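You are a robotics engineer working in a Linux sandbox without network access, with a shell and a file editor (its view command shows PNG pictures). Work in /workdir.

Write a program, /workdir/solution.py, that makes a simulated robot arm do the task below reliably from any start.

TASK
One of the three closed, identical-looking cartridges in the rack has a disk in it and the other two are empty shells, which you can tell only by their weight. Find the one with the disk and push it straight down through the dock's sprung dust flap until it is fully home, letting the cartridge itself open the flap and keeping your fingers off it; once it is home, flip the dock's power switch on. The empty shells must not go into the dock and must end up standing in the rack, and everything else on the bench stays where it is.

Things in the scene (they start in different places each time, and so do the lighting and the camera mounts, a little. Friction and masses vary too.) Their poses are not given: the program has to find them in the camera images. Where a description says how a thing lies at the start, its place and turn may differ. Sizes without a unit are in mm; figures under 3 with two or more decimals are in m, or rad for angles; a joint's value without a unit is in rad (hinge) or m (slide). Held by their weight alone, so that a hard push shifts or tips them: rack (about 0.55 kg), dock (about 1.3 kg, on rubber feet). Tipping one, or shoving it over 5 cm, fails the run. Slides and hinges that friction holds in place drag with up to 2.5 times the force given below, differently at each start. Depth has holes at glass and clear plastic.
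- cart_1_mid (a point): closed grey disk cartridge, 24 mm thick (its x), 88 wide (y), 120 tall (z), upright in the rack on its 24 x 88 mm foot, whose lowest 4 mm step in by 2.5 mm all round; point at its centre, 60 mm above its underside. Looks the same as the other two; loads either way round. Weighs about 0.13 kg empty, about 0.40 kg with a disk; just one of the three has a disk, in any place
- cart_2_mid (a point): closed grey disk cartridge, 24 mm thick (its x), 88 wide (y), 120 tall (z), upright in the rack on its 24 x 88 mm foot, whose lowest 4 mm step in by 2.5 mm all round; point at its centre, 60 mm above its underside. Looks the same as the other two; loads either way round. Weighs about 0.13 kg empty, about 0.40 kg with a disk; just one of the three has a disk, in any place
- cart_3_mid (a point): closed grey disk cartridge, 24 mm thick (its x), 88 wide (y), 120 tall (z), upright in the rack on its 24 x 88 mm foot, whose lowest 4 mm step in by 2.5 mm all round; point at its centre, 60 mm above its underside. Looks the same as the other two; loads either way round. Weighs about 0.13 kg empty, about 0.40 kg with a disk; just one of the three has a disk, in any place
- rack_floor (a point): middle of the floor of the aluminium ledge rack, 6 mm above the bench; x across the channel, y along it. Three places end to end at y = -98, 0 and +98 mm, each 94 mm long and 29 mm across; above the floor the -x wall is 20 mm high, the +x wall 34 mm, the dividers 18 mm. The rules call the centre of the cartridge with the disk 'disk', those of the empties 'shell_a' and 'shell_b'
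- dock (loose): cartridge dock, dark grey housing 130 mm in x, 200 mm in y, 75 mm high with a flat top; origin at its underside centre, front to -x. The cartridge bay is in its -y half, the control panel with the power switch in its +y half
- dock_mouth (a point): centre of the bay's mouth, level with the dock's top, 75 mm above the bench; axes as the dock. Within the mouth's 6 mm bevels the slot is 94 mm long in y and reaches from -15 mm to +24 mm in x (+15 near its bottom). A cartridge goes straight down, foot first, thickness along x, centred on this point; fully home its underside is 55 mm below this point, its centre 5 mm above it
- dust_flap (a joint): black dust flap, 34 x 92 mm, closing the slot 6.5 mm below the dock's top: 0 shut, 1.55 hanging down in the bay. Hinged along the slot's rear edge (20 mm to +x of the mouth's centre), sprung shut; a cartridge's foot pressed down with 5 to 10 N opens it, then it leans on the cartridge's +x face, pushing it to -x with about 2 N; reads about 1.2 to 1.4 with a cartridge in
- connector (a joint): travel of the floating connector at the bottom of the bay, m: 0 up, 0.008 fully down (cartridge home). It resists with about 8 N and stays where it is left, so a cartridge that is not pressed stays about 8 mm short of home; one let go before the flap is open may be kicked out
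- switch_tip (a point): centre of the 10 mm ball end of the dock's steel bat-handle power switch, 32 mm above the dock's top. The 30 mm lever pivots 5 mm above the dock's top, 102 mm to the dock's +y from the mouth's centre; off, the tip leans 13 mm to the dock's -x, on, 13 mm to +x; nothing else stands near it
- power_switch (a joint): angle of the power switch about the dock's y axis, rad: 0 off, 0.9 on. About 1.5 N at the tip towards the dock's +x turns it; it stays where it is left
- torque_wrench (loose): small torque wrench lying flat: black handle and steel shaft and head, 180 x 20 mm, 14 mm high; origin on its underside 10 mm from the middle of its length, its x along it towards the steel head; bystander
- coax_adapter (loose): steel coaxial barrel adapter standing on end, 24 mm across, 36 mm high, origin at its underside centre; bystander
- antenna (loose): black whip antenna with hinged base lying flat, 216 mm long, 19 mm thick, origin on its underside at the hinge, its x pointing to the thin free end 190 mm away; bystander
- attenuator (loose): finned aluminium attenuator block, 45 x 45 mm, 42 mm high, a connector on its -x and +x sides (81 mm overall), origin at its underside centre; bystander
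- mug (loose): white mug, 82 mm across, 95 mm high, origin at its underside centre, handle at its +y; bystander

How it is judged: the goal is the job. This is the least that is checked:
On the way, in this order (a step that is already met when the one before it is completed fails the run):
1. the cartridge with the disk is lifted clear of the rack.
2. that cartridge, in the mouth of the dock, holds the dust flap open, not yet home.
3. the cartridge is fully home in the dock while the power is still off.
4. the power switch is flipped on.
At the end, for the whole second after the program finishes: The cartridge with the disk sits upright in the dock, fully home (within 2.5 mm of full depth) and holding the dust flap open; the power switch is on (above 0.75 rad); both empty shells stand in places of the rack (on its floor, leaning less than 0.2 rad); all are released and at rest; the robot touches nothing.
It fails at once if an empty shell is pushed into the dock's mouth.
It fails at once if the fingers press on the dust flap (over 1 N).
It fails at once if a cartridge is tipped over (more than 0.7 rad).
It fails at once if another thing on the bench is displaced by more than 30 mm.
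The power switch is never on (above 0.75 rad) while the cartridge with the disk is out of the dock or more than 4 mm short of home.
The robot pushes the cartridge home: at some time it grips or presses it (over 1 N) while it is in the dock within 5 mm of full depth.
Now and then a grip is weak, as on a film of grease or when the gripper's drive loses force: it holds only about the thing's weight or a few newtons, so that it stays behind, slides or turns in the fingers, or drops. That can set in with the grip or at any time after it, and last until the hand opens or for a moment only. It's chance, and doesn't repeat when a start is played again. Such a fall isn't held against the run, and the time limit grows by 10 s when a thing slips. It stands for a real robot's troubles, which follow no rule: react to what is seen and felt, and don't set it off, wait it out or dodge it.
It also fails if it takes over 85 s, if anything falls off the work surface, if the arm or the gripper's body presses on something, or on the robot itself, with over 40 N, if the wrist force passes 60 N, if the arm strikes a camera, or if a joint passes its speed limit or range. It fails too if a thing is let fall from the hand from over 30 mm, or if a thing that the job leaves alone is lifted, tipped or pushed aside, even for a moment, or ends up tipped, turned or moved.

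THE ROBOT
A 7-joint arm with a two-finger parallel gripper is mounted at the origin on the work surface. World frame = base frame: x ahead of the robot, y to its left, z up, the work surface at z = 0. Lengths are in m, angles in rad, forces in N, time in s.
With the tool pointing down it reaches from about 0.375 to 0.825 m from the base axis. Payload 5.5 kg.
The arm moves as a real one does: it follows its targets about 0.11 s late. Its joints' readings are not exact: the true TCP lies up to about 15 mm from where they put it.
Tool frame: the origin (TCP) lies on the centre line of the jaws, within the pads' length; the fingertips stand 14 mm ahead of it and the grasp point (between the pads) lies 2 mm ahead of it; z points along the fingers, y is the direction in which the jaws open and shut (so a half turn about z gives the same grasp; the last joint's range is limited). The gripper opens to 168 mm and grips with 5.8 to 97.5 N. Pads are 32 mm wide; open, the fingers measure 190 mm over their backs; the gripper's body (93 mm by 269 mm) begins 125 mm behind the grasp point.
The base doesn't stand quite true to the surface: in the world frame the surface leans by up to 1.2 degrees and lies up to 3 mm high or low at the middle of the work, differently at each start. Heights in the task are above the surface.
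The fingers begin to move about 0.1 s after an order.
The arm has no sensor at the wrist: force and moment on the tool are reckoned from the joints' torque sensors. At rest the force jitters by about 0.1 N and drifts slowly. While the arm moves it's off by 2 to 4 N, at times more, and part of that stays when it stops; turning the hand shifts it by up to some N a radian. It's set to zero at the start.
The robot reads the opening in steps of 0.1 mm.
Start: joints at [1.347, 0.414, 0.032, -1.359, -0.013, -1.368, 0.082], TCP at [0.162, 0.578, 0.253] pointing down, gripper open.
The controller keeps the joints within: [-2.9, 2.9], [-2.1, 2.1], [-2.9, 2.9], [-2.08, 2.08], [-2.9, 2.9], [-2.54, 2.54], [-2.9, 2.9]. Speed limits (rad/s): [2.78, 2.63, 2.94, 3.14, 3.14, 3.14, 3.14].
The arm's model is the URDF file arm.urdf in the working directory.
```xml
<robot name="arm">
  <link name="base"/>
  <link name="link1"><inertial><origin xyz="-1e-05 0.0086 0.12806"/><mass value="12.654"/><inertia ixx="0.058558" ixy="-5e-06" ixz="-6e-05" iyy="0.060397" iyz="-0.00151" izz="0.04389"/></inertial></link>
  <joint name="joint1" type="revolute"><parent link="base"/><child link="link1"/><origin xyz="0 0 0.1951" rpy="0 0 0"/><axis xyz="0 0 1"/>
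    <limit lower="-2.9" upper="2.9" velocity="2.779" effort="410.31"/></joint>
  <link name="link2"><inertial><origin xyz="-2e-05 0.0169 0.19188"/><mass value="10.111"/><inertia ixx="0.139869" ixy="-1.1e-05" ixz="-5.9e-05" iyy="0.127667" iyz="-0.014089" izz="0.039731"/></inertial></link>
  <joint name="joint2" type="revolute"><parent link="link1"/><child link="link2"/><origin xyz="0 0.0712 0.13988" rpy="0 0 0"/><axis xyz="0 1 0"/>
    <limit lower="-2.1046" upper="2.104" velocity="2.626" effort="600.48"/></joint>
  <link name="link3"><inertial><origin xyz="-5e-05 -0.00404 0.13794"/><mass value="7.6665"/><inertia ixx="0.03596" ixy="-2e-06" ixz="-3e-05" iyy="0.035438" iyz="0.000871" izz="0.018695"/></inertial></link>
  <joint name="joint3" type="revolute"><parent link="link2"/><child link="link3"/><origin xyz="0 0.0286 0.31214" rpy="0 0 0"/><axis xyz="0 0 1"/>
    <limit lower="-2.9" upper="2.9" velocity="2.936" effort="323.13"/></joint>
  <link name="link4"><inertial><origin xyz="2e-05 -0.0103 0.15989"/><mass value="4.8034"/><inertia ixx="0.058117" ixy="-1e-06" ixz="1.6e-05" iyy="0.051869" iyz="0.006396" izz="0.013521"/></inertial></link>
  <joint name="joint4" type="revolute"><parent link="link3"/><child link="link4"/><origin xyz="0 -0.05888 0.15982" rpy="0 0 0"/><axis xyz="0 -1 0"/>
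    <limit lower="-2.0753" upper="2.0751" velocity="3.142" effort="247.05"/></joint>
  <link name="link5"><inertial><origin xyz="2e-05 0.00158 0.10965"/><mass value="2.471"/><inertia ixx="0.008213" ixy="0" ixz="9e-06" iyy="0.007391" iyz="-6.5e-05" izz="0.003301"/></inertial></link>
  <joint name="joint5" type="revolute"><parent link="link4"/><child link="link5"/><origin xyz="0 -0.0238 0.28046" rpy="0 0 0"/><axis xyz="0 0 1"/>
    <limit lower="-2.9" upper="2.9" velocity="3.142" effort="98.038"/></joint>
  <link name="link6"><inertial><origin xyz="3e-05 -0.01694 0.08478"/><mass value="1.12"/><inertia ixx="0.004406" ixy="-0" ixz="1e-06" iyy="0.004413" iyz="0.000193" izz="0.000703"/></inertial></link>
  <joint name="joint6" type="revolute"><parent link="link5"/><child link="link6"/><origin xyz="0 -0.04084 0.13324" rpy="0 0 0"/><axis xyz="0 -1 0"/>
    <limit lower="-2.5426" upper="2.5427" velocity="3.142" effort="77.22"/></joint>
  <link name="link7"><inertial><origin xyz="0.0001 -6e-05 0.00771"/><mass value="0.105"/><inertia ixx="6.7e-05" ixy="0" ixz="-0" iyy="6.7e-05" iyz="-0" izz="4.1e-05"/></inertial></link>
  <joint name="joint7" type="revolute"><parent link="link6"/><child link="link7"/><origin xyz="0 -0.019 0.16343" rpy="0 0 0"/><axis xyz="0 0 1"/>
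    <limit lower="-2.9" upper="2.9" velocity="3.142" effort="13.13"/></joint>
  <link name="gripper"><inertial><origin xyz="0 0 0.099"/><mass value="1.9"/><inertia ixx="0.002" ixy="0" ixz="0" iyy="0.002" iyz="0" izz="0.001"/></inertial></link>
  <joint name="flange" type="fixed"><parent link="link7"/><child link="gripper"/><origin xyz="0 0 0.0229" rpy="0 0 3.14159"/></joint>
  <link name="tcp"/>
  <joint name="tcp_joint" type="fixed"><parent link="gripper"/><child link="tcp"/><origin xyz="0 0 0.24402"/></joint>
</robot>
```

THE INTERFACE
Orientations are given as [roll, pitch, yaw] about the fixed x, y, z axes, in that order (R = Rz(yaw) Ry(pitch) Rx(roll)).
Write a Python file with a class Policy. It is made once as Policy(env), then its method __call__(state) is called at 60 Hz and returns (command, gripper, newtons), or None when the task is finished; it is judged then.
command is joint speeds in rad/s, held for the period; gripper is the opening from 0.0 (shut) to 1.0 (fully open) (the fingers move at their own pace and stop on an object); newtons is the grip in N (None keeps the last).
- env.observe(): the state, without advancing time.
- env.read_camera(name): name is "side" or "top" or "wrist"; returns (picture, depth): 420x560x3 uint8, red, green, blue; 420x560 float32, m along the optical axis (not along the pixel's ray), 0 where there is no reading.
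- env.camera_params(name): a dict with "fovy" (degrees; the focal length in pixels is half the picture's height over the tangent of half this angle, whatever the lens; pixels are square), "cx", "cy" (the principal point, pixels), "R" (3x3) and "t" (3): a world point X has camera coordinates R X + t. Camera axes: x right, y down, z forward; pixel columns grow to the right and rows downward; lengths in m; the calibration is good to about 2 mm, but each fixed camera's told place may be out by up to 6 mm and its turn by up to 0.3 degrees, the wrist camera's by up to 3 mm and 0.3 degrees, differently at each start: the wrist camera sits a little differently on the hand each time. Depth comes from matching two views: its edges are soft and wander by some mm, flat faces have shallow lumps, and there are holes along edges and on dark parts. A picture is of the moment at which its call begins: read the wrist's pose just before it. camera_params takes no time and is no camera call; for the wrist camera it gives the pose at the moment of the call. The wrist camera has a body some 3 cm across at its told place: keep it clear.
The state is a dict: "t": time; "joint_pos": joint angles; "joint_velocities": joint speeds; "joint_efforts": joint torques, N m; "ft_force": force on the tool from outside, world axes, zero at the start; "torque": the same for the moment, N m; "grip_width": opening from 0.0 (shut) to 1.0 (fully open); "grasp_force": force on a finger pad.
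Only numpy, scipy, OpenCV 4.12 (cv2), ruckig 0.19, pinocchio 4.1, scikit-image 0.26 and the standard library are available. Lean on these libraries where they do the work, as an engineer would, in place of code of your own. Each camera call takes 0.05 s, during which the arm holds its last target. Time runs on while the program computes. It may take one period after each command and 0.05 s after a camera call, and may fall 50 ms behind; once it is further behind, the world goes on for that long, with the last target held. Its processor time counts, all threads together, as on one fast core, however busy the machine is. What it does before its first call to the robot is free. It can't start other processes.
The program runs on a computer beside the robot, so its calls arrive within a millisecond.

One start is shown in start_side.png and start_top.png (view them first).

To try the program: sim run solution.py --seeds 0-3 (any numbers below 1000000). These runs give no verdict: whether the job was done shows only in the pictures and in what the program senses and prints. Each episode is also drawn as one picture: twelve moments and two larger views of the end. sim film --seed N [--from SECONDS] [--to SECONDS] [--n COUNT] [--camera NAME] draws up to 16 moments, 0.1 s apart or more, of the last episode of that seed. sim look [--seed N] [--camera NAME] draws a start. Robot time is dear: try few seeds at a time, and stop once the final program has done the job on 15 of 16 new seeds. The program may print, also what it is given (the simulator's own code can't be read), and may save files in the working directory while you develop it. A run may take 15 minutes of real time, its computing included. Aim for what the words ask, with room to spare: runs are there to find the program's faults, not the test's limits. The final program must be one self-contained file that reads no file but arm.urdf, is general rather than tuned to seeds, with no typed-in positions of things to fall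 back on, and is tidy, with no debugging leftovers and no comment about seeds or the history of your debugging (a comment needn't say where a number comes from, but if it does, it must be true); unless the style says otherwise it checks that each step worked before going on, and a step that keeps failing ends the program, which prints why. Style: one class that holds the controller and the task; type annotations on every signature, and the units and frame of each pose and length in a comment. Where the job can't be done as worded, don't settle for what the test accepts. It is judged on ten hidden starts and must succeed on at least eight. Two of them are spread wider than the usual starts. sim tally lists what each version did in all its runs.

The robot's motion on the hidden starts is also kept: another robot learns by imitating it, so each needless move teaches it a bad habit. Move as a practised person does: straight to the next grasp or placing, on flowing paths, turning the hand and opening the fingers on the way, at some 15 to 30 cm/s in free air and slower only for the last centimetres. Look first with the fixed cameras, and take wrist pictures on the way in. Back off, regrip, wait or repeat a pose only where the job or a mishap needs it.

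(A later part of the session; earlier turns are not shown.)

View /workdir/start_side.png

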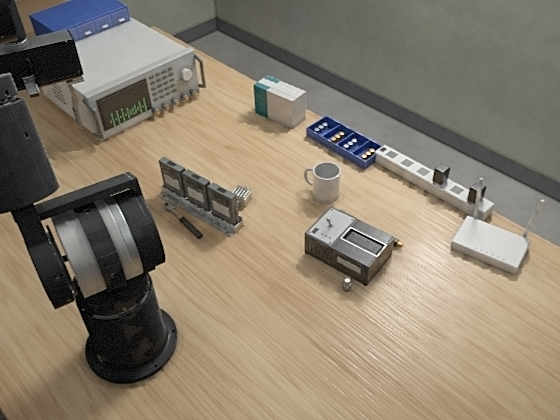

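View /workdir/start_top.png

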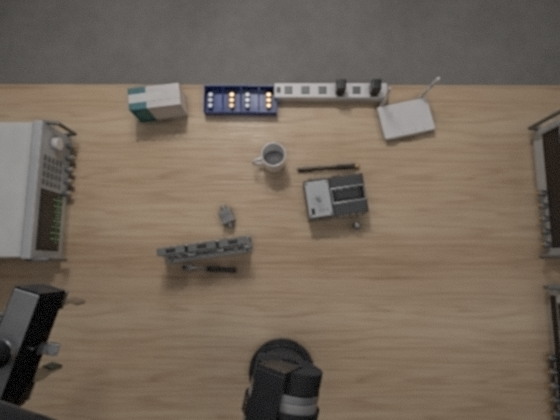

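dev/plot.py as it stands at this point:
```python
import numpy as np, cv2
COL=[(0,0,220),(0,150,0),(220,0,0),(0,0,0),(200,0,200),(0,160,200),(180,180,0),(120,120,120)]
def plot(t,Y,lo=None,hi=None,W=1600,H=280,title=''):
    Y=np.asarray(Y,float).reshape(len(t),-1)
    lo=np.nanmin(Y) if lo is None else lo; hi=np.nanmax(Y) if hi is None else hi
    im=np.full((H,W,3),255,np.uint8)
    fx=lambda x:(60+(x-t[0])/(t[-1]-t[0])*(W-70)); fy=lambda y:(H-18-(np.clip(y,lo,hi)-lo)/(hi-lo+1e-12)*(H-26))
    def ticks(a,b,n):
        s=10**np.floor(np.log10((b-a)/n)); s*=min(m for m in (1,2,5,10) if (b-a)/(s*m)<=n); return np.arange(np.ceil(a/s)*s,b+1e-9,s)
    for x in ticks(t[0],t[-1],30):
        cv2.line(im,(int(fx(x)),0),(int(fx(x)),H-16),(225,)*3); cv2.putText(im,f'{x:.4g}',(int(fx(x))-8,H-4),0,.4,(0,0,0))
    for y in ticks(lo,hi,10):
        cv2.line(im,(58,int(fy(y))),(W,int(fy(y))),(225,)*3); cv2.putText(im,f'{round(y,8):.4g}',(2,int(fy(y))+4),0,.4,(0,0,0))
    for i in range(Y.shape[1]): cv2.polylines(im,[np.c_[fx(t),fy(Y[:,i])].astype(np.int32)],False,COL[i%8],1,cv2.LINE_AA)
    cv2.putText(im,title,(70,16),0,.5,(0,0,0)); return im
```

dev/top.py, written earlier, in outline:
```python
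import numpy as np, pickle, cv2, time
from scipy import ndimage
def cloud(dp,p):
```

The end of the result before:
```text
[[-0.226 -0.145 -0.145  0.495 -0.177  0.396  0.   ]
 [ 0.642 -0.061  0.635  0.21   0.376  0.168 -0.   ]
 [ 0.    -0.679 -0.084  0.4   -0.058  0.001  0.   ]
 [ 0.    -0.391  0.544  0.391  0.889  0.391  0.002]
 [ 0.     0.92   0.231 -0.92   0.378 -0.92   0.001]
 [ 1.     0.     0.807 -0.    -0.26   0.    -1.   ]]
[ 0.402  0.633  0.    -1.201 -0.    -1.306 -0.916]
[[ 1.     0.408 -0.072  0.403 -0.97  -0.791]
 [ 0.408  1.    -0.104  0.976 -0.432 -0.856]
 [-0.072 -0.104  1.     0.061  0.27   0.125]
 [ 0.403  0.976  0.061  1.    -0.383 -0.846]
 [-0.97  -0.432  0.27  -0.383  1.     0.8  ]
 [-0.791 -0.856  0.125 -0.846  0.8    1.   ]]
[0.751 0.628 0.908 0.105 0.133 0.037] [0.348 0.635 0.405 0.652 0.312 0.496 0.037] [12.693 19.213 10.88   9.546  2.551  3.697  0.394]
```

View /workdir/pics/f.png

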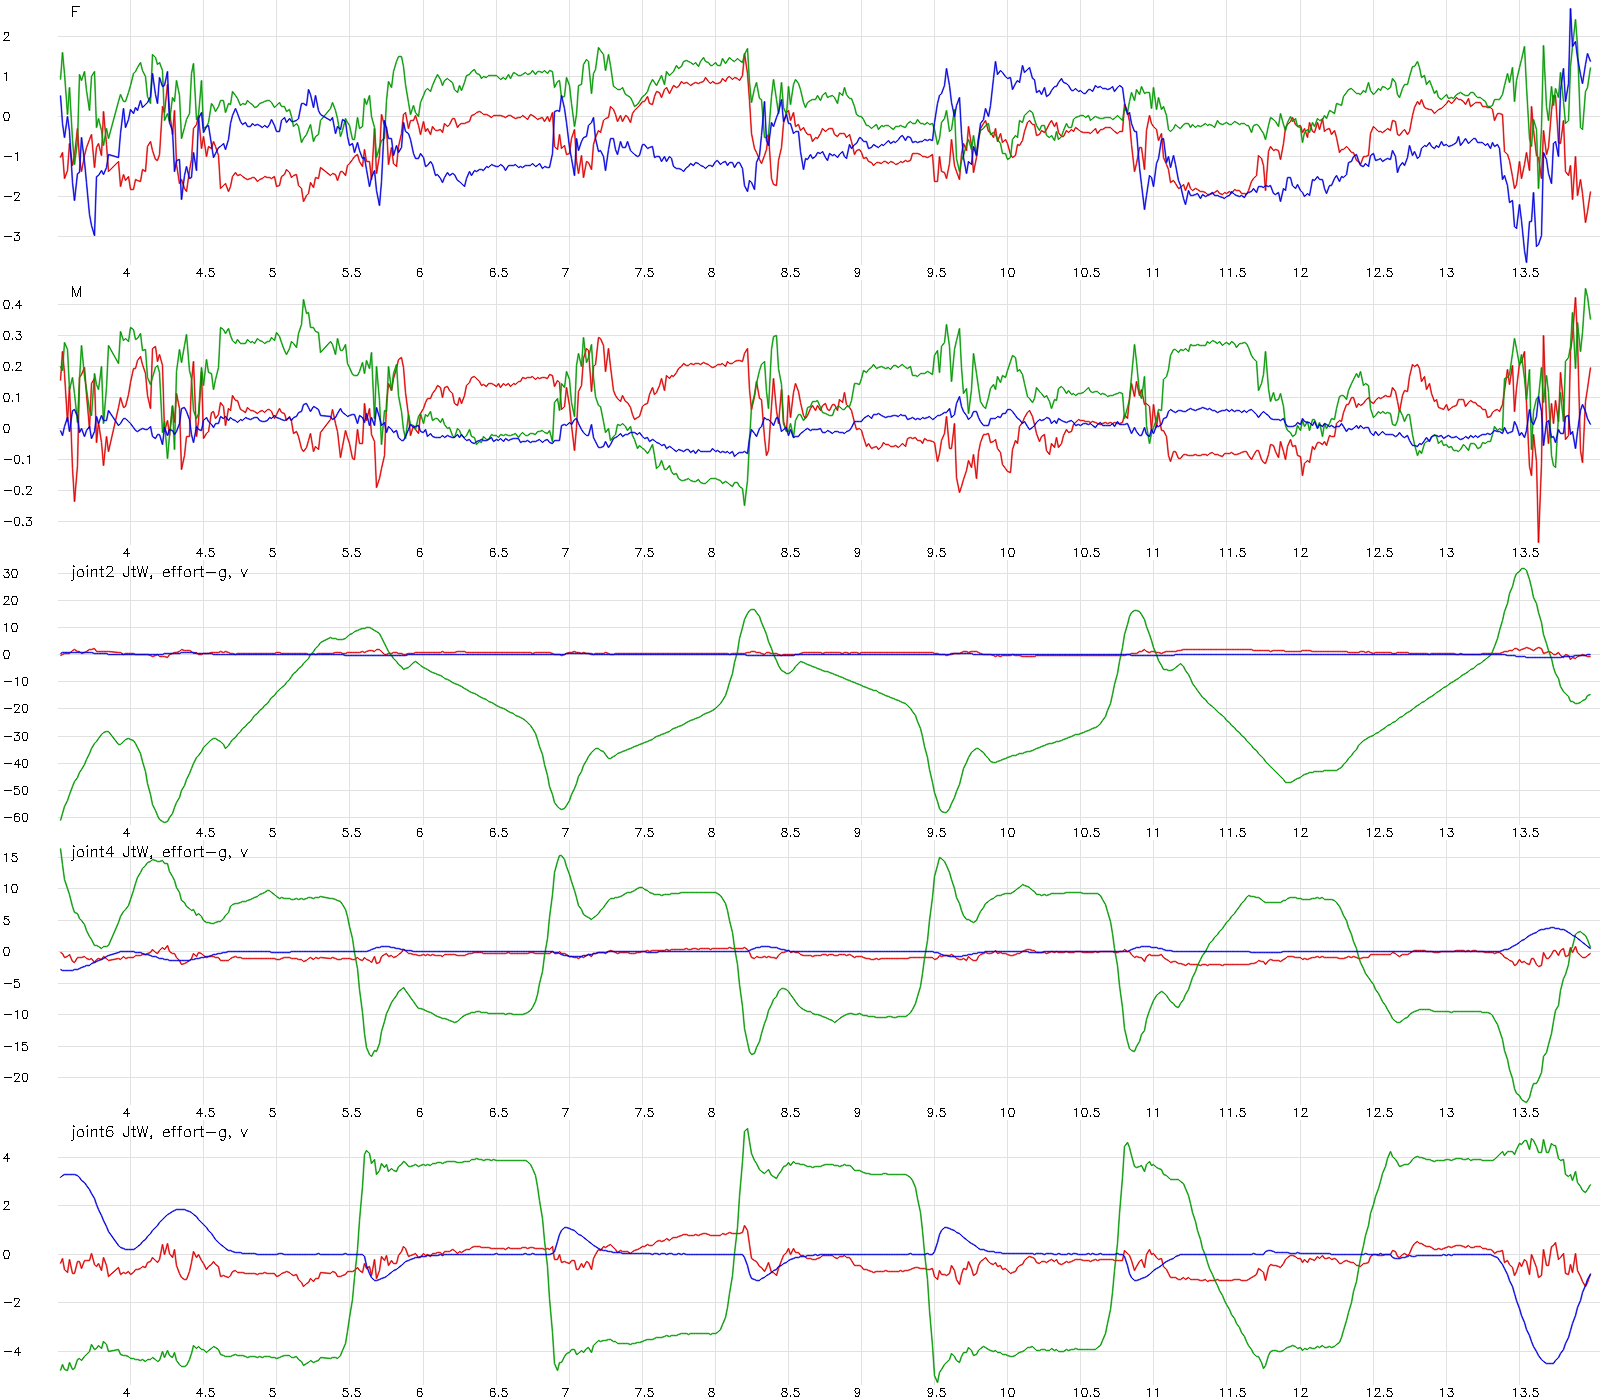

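```bash
cd /workdir; cat > dev/v3.py <<'E'
import numpy as np, pickle, cv2, sys, pinocchio as pin
from scipy.ndimage import gaussian_filter1d as gf
sys.path.insert(0,'dev')
from plot import plot
np.set_printoptions(precision=3,suppress=True,linewidth=150)
m=pin.buildModelFromUrdf('arm.urdf');D=m.createData();f=m.getFrameId('tcp')
P=[]
for k in (0,1):
  log,pics,o=pickle.load(open(f'data/p1_{k}.pkl','rb'))
  t=np.array([l['t'] for l in log]);W=np.array([np.r_[l['ft_force'],l['torque']] for l in log])
  q=np.array([l['joint_pos'] for l in log]);v=np.array([l['joint_velocities'] for l in log])
  J=np.array([pin.computeFrameJacobian(m,D,x,f,pin.LOCAL_WORLD_ALIGNED).copy() for x in q])
  V=np.einsum('nij,nj->ni',J,v); A=gf(np.gradient(V,t,axis=0),1,axis=0)
  sp=np.linalg.norm(v,axis=1)
  s=(sp>.03)&(t>3)
  for sh in (0,1,2,3):
    X=np.c_[np.ones(len(t)),np.roll(A[:,2],sh),V[:,2],np.tanh(V[:,2]/.005)]
    c=np.linalg.lstsq(X[s],W[s,2],rcond=None)[0]; r=W[:,2]-X@c
    print(k,sh,c,r[s].std())
  X=np.c_[np.ones(len(t)),np.roll(A[:,2],1)];c=np.linalg.lstsq(X[s],W[s,2],rcond=None)[0]; r=W[:,2]-X@c
  for lo,hi in ((0,.004),(.004,.01),(.01,.03),(.03,.06),(.06,.12),(.12,.25),(.25,.5),(.5,3)):
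    s=(sp>lo)&(sp<hi); s[-4:]=0; i=np.where(s)[0]
    print(lo,hi,len(i),'mean %.2f sd %.2f'%(r[i].mean(),r[i].std()),[round(np.std(r[i+d]-r[i]),2) for d in (1,2,4)])
  # per segment moving mean
  from scipy.ndimage import label
  L,n=label(sp>.02)
  for i in range(1,n+1):
    s=L==i
    if s.sum()>8: print('seg %.1f-%.1f vz %.3f mean %.2f'%(t[s][0],t[s][-1],V[s,2].mean(),r[s].mean()))
  P.append(plot(t,np.c_[r,gf(r,10),V[:,2]*10],-3,3,H=400))
cv2.imwrite('pics/f.png',np.vstack(P))
E
python3 dev/v3.py
```

View /workdir/pics/f.png

```text
0 0 [-0.689 -1.96  -1.617 -0.085] 0.6647575637716938
0 1 [-0.67  -1.976 -0.13  -0.145] 0.6632748723302013
0 2 [-0.654 -1.989  1.361 -0.208] 0.6809103679520011
0 3 [-0.639 -1.999  2.755 -0.266] 0.7129880171352404
0 0.004 228 mean -0.23 sd 0.77 [np.float64(0.11), np.float64(0.14), np.float64(0.19)]
0.004 0.01 134 mean -0.03 sd 0.94 [np.float64(0.16), np.float64(0.19), np.float64(0.24)]
0.01 0.03 115 mean -0.15 sd 0.77 [np.float64(0.23), np.float64(0.31), np.float64(0.35)]
0.03 0.06 59 mean 0.04 sd 0.51 [np.float64(0.29), np.float64(0.37), np.float64(0.49)]
0.06 0.12 70 mean 0.05 sd 0.63 [np.float64(0.35), np.float64(0.43), np.float64(0.68)]
0.12 0.25 124 mean -0.10 sd 0.70 [np.float64(0.49), np.float64(0.69), np.float64(0.82)]
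0.25 0.5 123 mean -0.04 sd 0.71 [np.float64(0.7), np.float64(0.92), np.float64(1.05)]
0.5 3 187 mean -0.12 sd 0.71 [np.float64(0.83), np.float64(0.94), np.float64(0.97)]
seg 0.2-3.1 vz 0.003 mean -0.22
seg 3.2-4.0 vz -0.088 mean 0.12
seg 4.0-4.7 vz -0.054 mean 0.28
seg 5.5-5.9 vz 0.032 mean -0.30
seg 6.9-7.2 vz -0.039 mean 0.14
seg 8.2-8.5 vz 0.038 mean 0.12
seg 9.5-9.8 vz -0.037 mean 0.45
seg 10.8-11.1 vz 0.037 mean -0.33
seg 13.4-14.1 vz 0.118 mean -0.22
seg 14.1-17.6 vz -0.040 mean -0.05
1 0 [ 0.059 -1.92  -1.587 -0.148] 0.6622192348655759
1 1 [ 0.072 -1.907 -0.091 -0.219] 0.6752269925624866
1 2 [ 0.083 -1.889  1.318 -0.284] 0.7032401909883453
1 3 [ 0.094 -1.866  2.557 -0.338] 0.741471839480051
0 0.004 245 mean -0.13 sd 0.51 [np.float64(0.08), np.float64(0.1), np.float64(0.16)]
0.004 0.01 103 mean 0.04 sd 0.60 [np.float64(0.17), np.float64(0.19), np.float64(0.25)]
0.01 0.03 122 mean 0.27 sd 0.79 [np.float64(0.27), np.float64(0.33), np.float64(0.39)]
0.03 0.06 59 mean 0.31 sd 0.63 [np.float64(0.31), np.float64(0.4), np.float64(0.56)]
0.06 0.12 84 mean 0.05 sd 0.57 [np.float64(0.38), np.float64(0.54), np.float64(0.64)]
0.12 0.25 116 mean 0.06 sd 0.65 [np.float64(0.52), np.float64(0.71), np.float64(0.89)]
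0.25 0.5 127 mean -0.16 sd 0.72 [np.float64(0.69), np.float64(0.87), np.float64(0.94)]
0.5 3 184 mean -0.19 sd 0.73 [np.float64(0.88), np.float64(0.94), np.float64(0.96)]
seg 0.2-4.9 vz -0.019 mean -0.05
seg 5.6-5.9 vz 0.032 mean 0.23
seg 6.9-7.2 vz -0.035 mean 0.19
seg 8.2-8.5 vz 0.035 mean -0.01
seg 9.5-9.8 vz -0.037 mean 0.85
seg 10.8-11.1 vz 0.037 mean -0.40
seg 13.4-14.1 vz 0.117 mean -0.49
seg 14.1-15.8 vz -0.000 mean -0.24
seg 15.9-17.4 vz -0.096 mean 0.37
```

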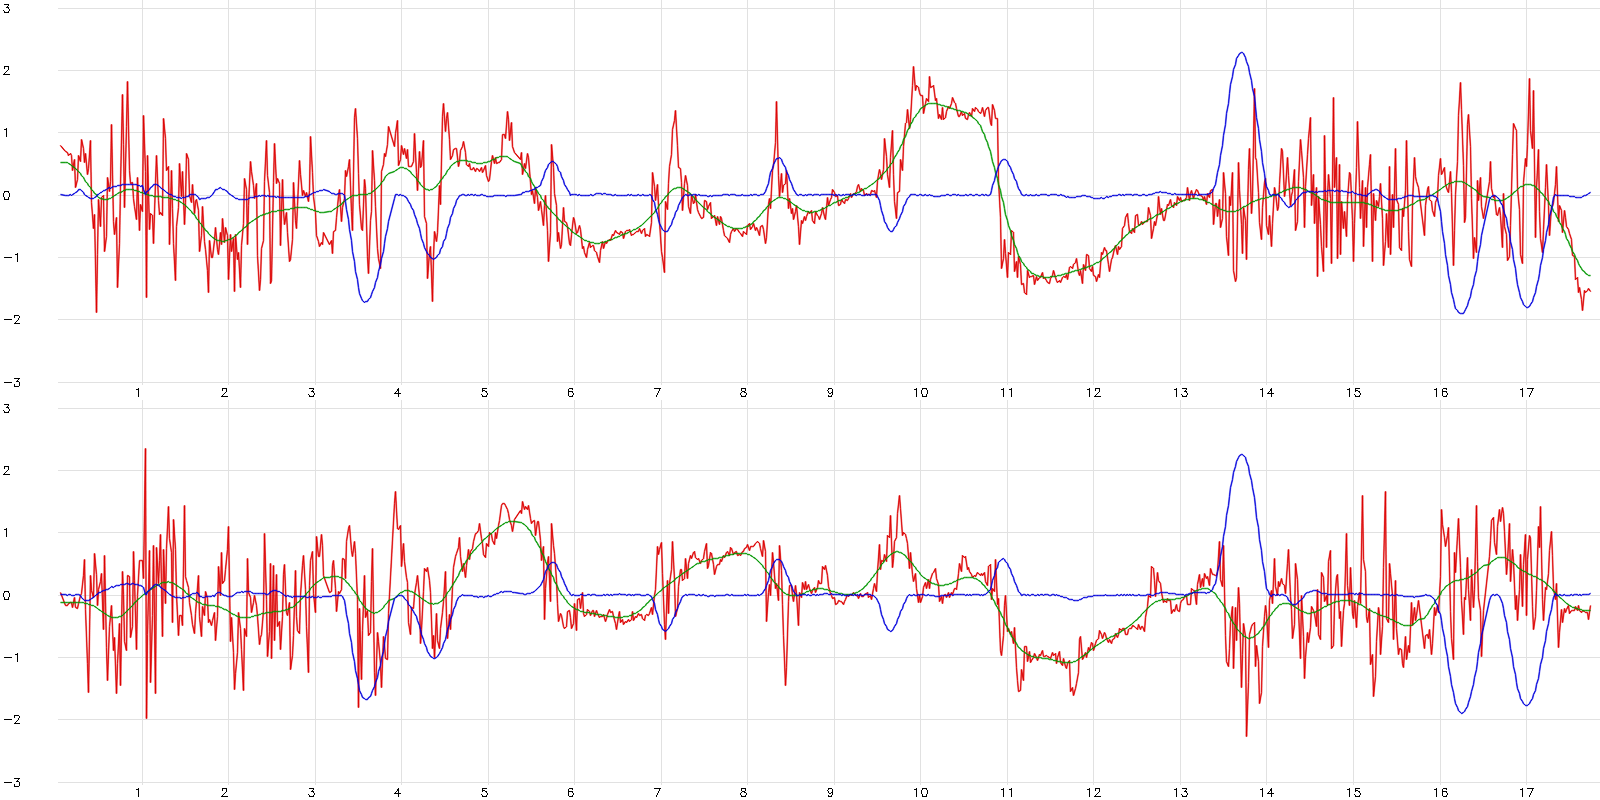

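```bash
cd /workdir; cat > dev/v4.py <<'E'
import numpy as np, pickle, cv2, sys, pinocchio as pin
sys.path.insert(0,'dev')
from top import cloud
np.set_printoptions(precision=4,suppress=True,linewidth=150)
m=pin.buildModelFromUrdf('arm.urdf');D=m.createData();f=m.getFrameId('tcp')
rows=[]
for k in (0,1):
  log,pics,o=pickle.load(open(f'data/p1_{k}.pkl','rb'))
  print('top plane',o['plane']); row=[]
  for tag,im,dp,p,st in pics:
    X=cloud(dp,p); P=X[(dp>0)&(abs(X[...,2])<.04)][::5]; keep=np.ones(len(P),bool)
    A=np.c_[P[:,:2],np.ones(len(P))]
    for tol in (.01,.004,.002,.002):
        c=np.linalg.lstsq(A[keep],P[keep,2],rcond=None)[0]; keep=abs(A@c-P[:,2])<tol
    H=X[...,2]-X[...,:2]@c[:2]-c[2]
    pin.framesForwardKinematics(m,D,st['joint_pos']);T=D.oMf[f]
    Y=(X-T.translation)@T.rotation
    lvl=.126 if 'rack' in tag else .075
    s=(abs(H-lvl)<.004)&(abs(Y[...,1])<.025)&(dp>0)
    fing=(dp>0)&(abs(Y[...,2])<.008)&(abs(Y[...,0])<.02)
    w=st['grip_width']*.168
    L=Y[fing&(Y[...,1]<0)];R=Y[fing&(Y[...,1]>0)]
    print(tag,c[:2],'z under tcp %.4f'%(c@[*T.translation[:2],1]),'res %.5f'%(A@c-P[:,2])[keep].std(),'lvl',np.median(H[s]) if s.any() else 0,'w/2 %.4f'%(w/2),np.percentile(L[:,1],[50,80,95]),np.percentile(R[:,1],[5,20,50]),np.percentile(L[:,0],[50,90]),np.percentile(R[:,0],[50,90]))
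    if tag in('rack20','dock19'):
        h=cv2.applyColorMap(np.clip((H-lvl+.01)/.02*255,0,255).astype(np.uint8),cv2.COLORMAP_TURBO);h[dp==0]=0
        sl=(slice(40,300),slice(215,385))
        row+=[cv2.resize(im[sl][...,::-1],None,fx=3,fy=3,interpolation=cv2.INTER_CUBIC),cv2.resize(h[sl],None,fx=3,fy=3,interpolation=0)]
    if tag=='dock26':
        h=cv2.applyColorMap(np.clip((H+.003)/.006*255,0,255).astype(np.uint8),cv2.COLORMAP_TURBO);cv2.imwrite(f'pics/res{k}.png',h)
  rows.append(np.hstack(row))
cv2.imwrite('pics/z.png',np.vstack(rows))
E
python3 dev/v4.py
```

View /workdir/pics/z.png

View /workdir/pics/res0.png

```text
top plane [-0.0007  0.0126  0.0059]
start [-0.0055 -0.0051] z under tcp 0.0041 res 0.00084 lvl 0 w/2 0.0840 [-0.0823 -0.0817 -0.0814] [0.0848 0.0851 0.0855] [0.0043 0.0129] [0.0022 0.0128]
rack26 [-0.0169 -0.0001] z under tcp -0.0001 res 0.00086 lvl 0.12618114687607773 w/2 0.0336 [-0.0362 -0.033  -0.0319] [0.0346 0.0348 0.0352] [0.0124 0.0132] [0.004  0.0127]
rack20 [-0.0169 -0.0002] z under tcp 0.0001 res 0.00081 lvl 0.1261834004388096 w/2 0.0336 [-0.0366 -0.0334 -0.0317] [0.0345 0.0348 0.0353] [0.0127 0.0133] [0.0044 0.0129]
rack16 [-0.0169 -0.0001] z under tcp 0.0002 res 0.00079 lvl 0.12623814722681476 w/2 0.0336 [-0.0358 -0.0324 -0.0321] [0.0346 0.0348 0.0354] [0.0121 0.0133] [0.0044 0.0124]
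dock26 [-0.0191  0.0122] z under tcp -0.0060 res 0.00085 lvl 0.0759872601468844 w/2 0.0336 [-0.0368 -0.0335 -0.0321] [0.0346 0.0349 0.0352] [0.0127 0.0134] [0.0044 0.0128]
dock19 [-0.0193  0.0119] z under tcp -0.0056 res 0.00080 lvl 0.07599506295934091 w/2 0.0336 [-0.0362 -0.033  -0.0321] [0.0342 0.0346 0.0352] [0.0126 0.0133] [0.0044 0.0128]
dock12 [-0.0196  0.0115] z under tcp -0.0053 res 0.00075 lvl 0.07601037217575746 w/2 0.0336 [-0.0361 -0.0321 -0.0316] [0.0344 0.0347 0.0352] [0.0117 0.0132] [0.0038 0.013 ]
top plane [-0.0174  0.0042  0.01  ]
start [-0.0188 -0.0186] z under tcp 0.0001 res 0.00083 lvl 0 w/2 0.0840 [-0.0849 -0.0846 -0.0843] [0.0822 0.0825 0.083 ] [0.0054 0.0134] [0.0023 0.013 ]
rack26 [-0.0316 -0.0067] z under tcp -0.0060 res 0.00086 lvl 0.12607994345152607 w/2 0.0336 [-0.0384 -0.0355 -0.0346] [0.0321 0.0324 0.0329] [0.0128 0.0133] [0.0056 0.0137]
rack20 [-0.0318 -0.007 ] z under tcp -0.0059 res 0.00081 lvl 0.12619967385905664 w/2 0.0336 [-0.0382 -0.0348 -0.0343] [0.0321 0.0323 0.0328] [0.0133 0.0138] [0.0048 0.0135]
rack16 [-0.0319 -0.0071] z under tcp -0.0057 res 0.00078 lvl 0.12617572864168008 w/2 0.0336 [-0.0391 -0.0355 -0.0347] [0.032  0.0323 0.0326] [0.013  0.0135] [0.0049 0.0135]
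dock26 [-0.032  -0.0096] z under tcp -0.0046 res 0.00085 lvl 0.07584017105489564 w/2 0.0336 [-0.0387 -0.0351 -0.0347] [0.0321 0.0324 0.0327] [0.0126 0.0132] [0.006 0.014]
dock19 [-0.0318 -0.0099] z under tcp -0.0043 res 0.00081 lvl 0.07585903896910368 w/2 0.0336 [-0.0381 -0.0349 -0.0347] [0.0321 0.0322 0.0326] [0.0129 0.0138] [0.0056 0.0138]
dock12 [-0.0315 -0.0103] z under tcp -0.0038 res 0.00075 lvl 0.07587713462534576 w/2 0.0336 [-0.0375 -0.0346 -0.0341] [0.0321 0.0323 0.0328] [0.0127 0.0135] [0.0055 0.0135]
```

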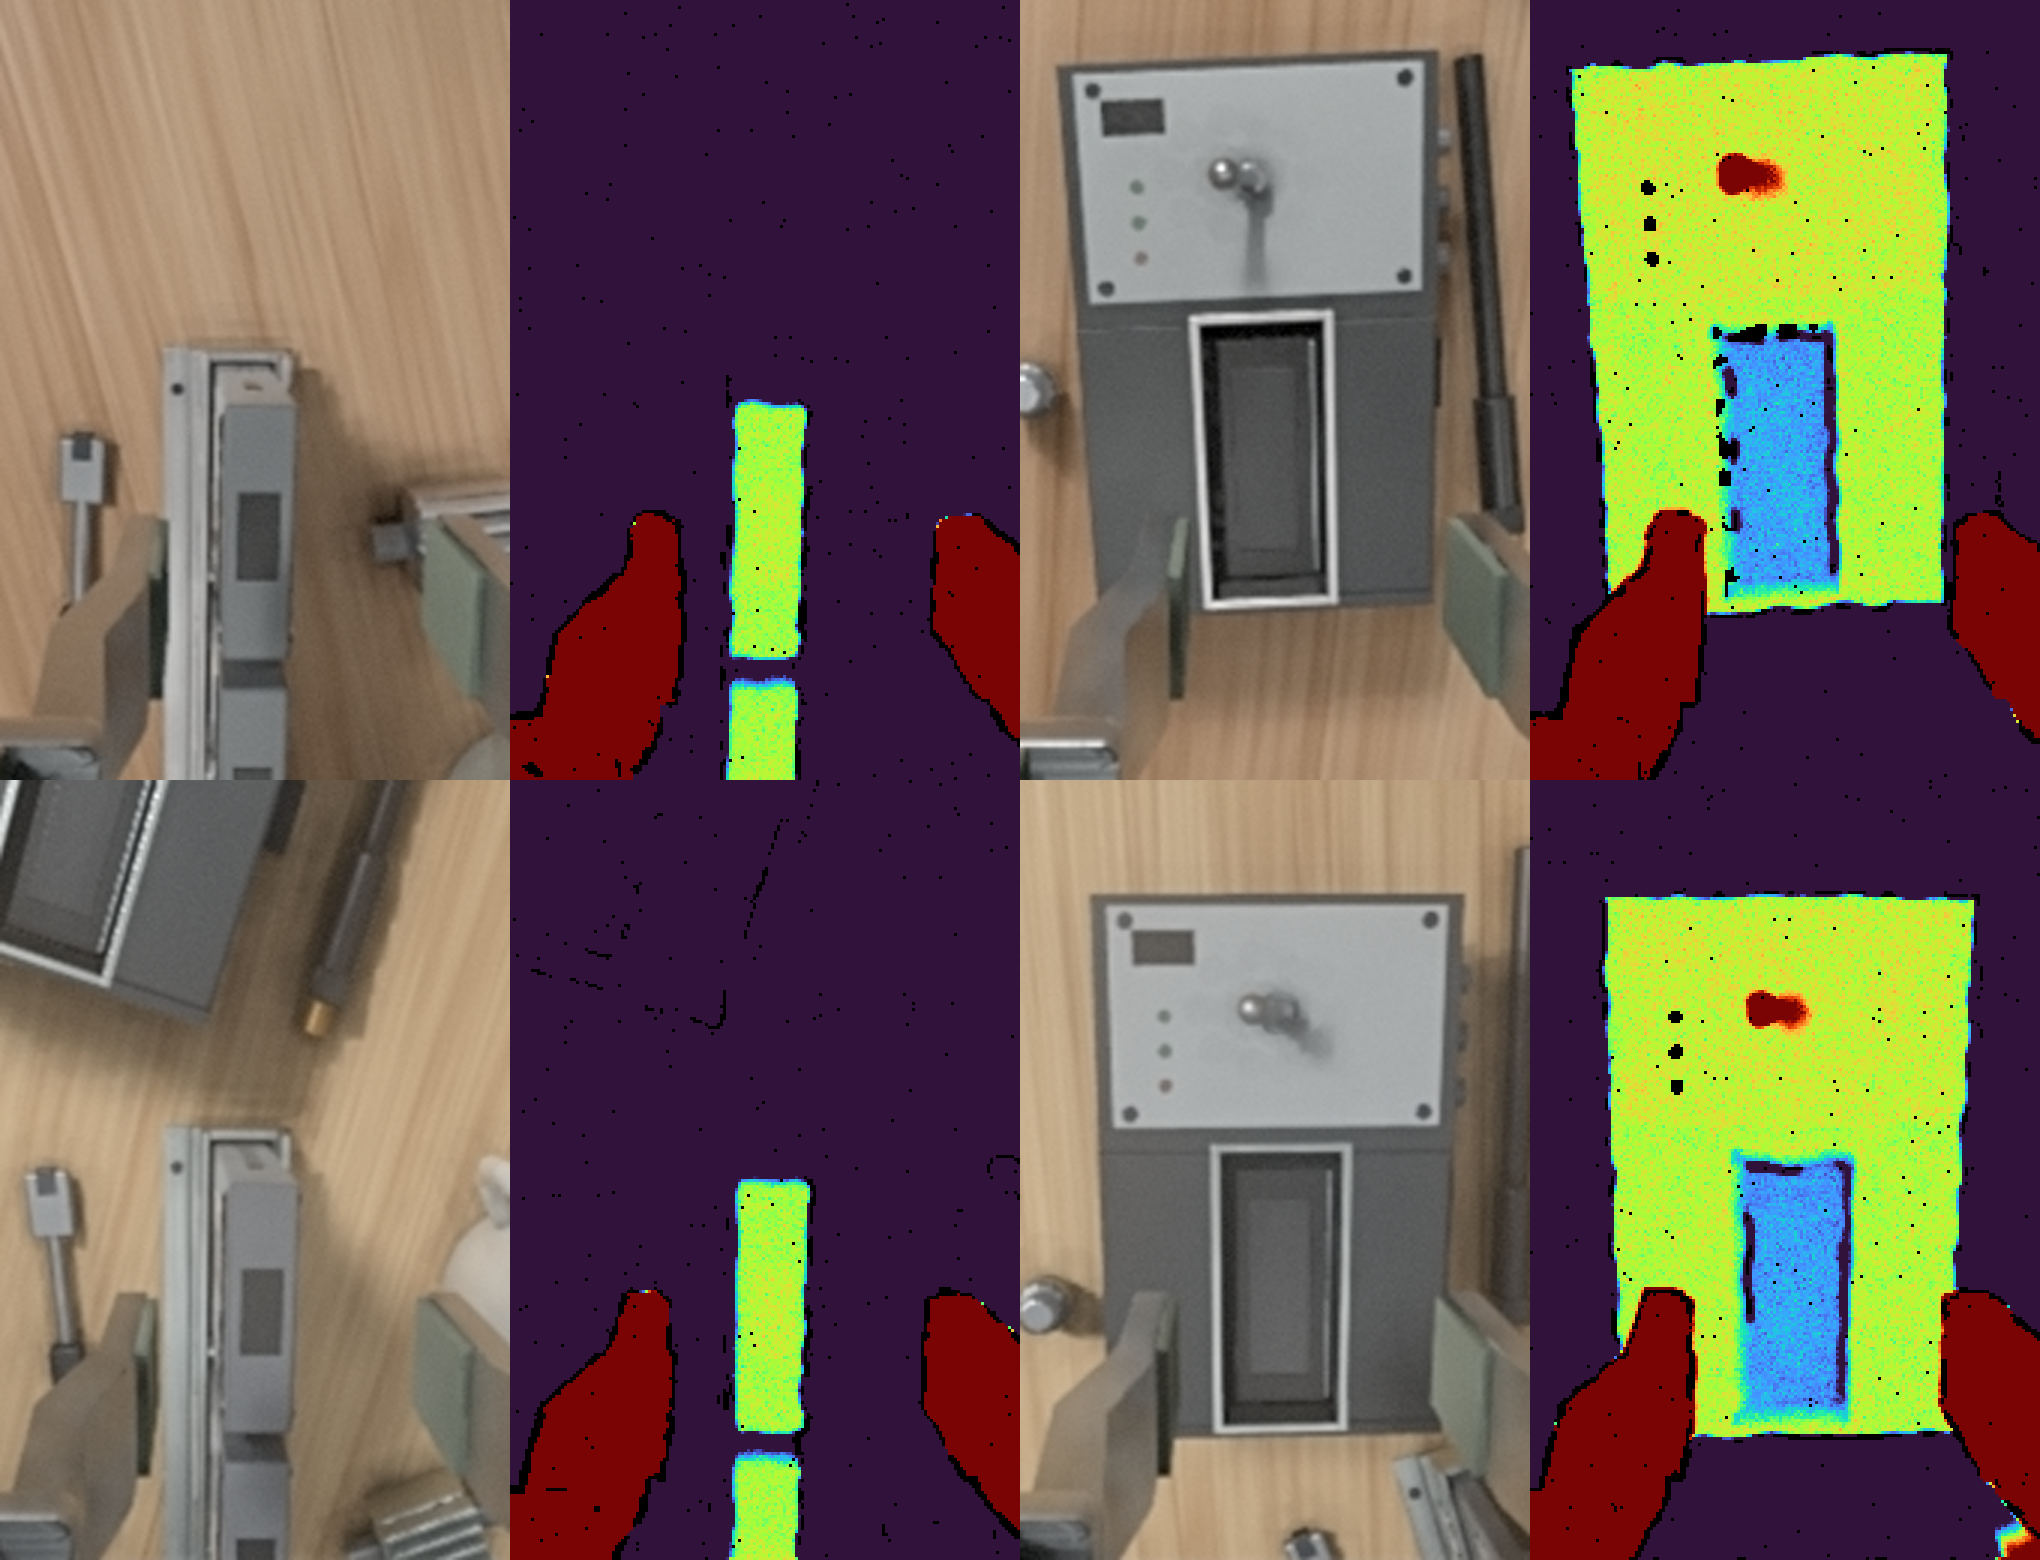

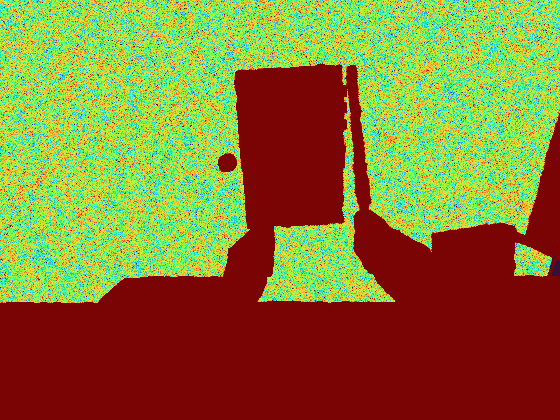

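```bash
cd /workdir; cat > dev/v5.py <<'E'
import numpy as np, pickle, cv2, sys, pinocchio as pin
sys.path.insert(0,'dev')
from top import cloud
np.set_printoptions(precision=2,suppress=True,linewidth=150)
m=pin.buildModelFromUrdf('arm.urdf');D=m.createData();f=m.getFrameId('tcp')
out=[]
for k in (0,1):
  log,pics,o=pickle.load(open(f'data/p1_{k}.pkl','rb'))
  tag,im,dp,p,st=pics[5]
  X=cloud(dp,p); P=X[(dp>0)&(abs(X[...,2])<.04)][::5]; keep=np.ones(len(P),bool)
  A=np.c_[P[:,:2],np.ones(len(P))]
  for tol in (.01,.004,.002,.002):
        c=np.linalg.lstsq(A[keep],P[keep,2],rcond=None)[0]; keep=abs(A@c-P[:,2])<tol
  H=X[...,2]-X[...,:2]@c[:2]-c[2]
  mk=cv2.morphologyEx(((abs(H-.075)<.003)&(dp>0)).astype(np.uint8),cv2.MORPH_OPEN,np.ones((3,3)));n,lab=cv2.connectedComponents(mk);s=lab==lab[130,290]
  (cx,cy),(a,b),ang=cv2.minAreaRect(X[s][:,:2].astype(np.float32));ang=np.radians(ang)
  if a>b:a,b,ang=b,a,ang+np.pi/2
  ang=(ang+np.pi/2)%np.pi-np.pi/2
  n=np.r_[-c[:2],1];n/=np.linalg.norm(n);ex=np.r_[np.cos(ang),np.sin(ang),0];ex-=n*(n@ex);ey=np.cross(n,ex)
  O=np.r_[cx,cy,c@[cx,cy,1]+.0755]
  gy,gx=np.mgrid[.115:-.115:-.00025,-.08:.08:.00025]
  Q=(O+gx[...,None]*ex+gy[...,None]*ey)@p['R'].T+p['t'];F=210/np.tan(np.radians(p['fovy'])/2)
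  u=(Q[...,0]/Q[...,2]*F+p['cx']).astype('f4');v=(Q[...,1]/Q[...,2]*F+p['cy']).astype('f4')
  I=cv2.remap(im[...,::-1],u,v,cv2.INTER_CUBIC);Hh=cv2.remap(H.astype('f4'),u,v,0)
  g=I.mean(2)
  from scipy.signal import find_peaks
  rowp=g[(gy[:,0]<-.01)&(gy[:,0]>-.06)].mean(0); colp=g[:,abs(gx[0]-.002)<.01].mean(1)
  print(a,b,'x edges',gx[0][find_peaks(abs(np.gradient(rowp)),height=2.5)[0]]*1000)
  print('y edges',gy[:,0][find_peaks(abs(np.gradient(colp)),height=2.5)[0]]*1000)
  Y=np.stack([(X-O)@ex,(X-O)@ey,H-.075],-1); s=(abs(Y[...,0])<.03)&(abs(Y[...,1]-.055)<.02)&(Y[...,2]>.028)&(Y[...,2]<.045); print('ball',Y[s].mean(0)*1000,s.sum())
  hh=cv2.applyColorMap(np.clip((Hh-.065)/.02*255,0,255).astype(np.uint8),cv2.COLORMAP_TURBO)
  out.append(np.vstack([cv2.addWeighted(I,.8,hh,.2,0)]))
# hand
side=np.full((920,640,3),255,np.uint8)
for k in range(8):
    d=pickle.load(open(f'data/s0_{k}.pkl','rb'));im,dp,p=d['wrist']
    pin.framesForwardKinematics(m,D,d['state']['joint_pos']);T=D.oMf[f]
    Y=((cloud(dp,p)-T.translation)@T.rotation)[dp>0]*1000
    pad=Y[(abs(Y[:,2])<8)&(abs(Y[:,0])<8)&(abs(abs(Y[:,1])-84)<6)]
    L,R=np.median(pad[pad[:,1]<0,1]),np.median(pad[pad[:,1]>0,1])
    body=Y[(Y[:,2]<-130)&(abs(Y[:,1])<50)]
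    fs=Y[(Y[:,2]<-30)&(Y[:,2]>-70)&(abs(Y[:,1])>92)&(abs(Y[:,1])<110)&(Y[:,0]>5)]
    tip=Y[(abs(Y[:,2])<30)&(abs(abs(Y[:,1])-88)<10)]
    print(k,'pads %.2f %.2f mid %.2f'%(L,R,(L+R)/2),'body z',np.percentile(body[:,2],[10,50,90]),'x',np.percentile(body[:,0],[1,50,99]),'fing x',np.percentile(fs[:,0],[25,50,75]),'tip',np.percentile(tip[:,2],[95,99]))
    if k==0:
        Z=Y[(Y[:,2]<30)&(Y[:,1]>0)]
        for z in Z:
            cv2.circle(side,(int(100+z[0]*3),int(800+z[2]*4)),0,(0,0,0)); cv2.circle(side,(int(260+z[1]*3),int(800+z[2]*4)),0,(0,0,200))
cv2.imwrite('pics/z.png',np.hstack([o[:920,:640] for o in out]+[side]))
E
python3 dev/v5.py
```

View /workdir/pics/z.png

```text
0.12889087200164795 0.20067958533763885 x edges [-65.5  -24.5  -21.   -14.75  18.25  20.75  23.75  27.5   65.75]
y edges [ 100.25   97.     67.75   64.25   20.25   14.75   11.25    5.75  -85.    -87.    -94.25  -98.   -100.5 ]
ball [-9.93 60.61 35.94] 81
0.12896700203418732 0.20042073726654053 x edges [-65.5  -24.5  -21.25 -15.25  17.75  20.    23.5   27.  ]
y edges [ 100.75   97.     67.     66.     53.5    52.75   20.5    14.     11.25    4.75  -73.5   -84.75  -94.25  -97.5  -100.  ]
ball [-10.77  60.43  35.44] 66
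0 pads -81.99 85.31 mid 1.66 body z [-176.05 -165.05 -147.75] x [26.5  27.68 28.8 ] fing x [ 9.86 12.63 13.24] tip [ 9.38 20.27]
1 pads -82.74 84.42 mid 0.84 body z [-177.69 -166.35 -148.67] x [28.43 29.59 30.68] fing x [12.31 14.66 15.11] tip [ 8.81 21.06]
2 pads -81.78 85.34 mid 1.78 body z [-175.57 -164.55 -147.05] x [26.01 27.16 28.28] fing x [ 9.89 12.33 12.89] tip [ 9.92 21.3 ]
3 pads -84.75 82.78 mid -0.98 body z [-176.39 -164.59 -147.38] x [27.03 28.21 29.3 ] fing x [11.69 13.44 13.78] tip [10.34 18.65]
4 pads -82.58 84.77 mid 1.10 body z [-178.18 -166.27 -146.26] x [29.04 30.17 31.27] fing x [11.72 15.3  15.76] tip [11.15 20.88]
5 pads -81.54 85.05 mid 1.76 body z [-177.66 -166.55 -149.33] x [28.22 29.42 30.51] fing x [10.69 14.23 15.01] tip [ 7.69 18.17]
6 pads -82.12 85.95 mid 1.92 body z [-179.23 -167.51 -147.44] x [30.15 31.28 32.38] fing x [11.32 15.71 16.79] tip [ 9.9  19.08]
7 pads -83.02 83.56 mid 0.27 body z [-177.9  -166.66 -148.42] x [28.41 29.59 30.71] fing x [13.92 14.81 15.17] tip [ 9.08 22.6 ]
```

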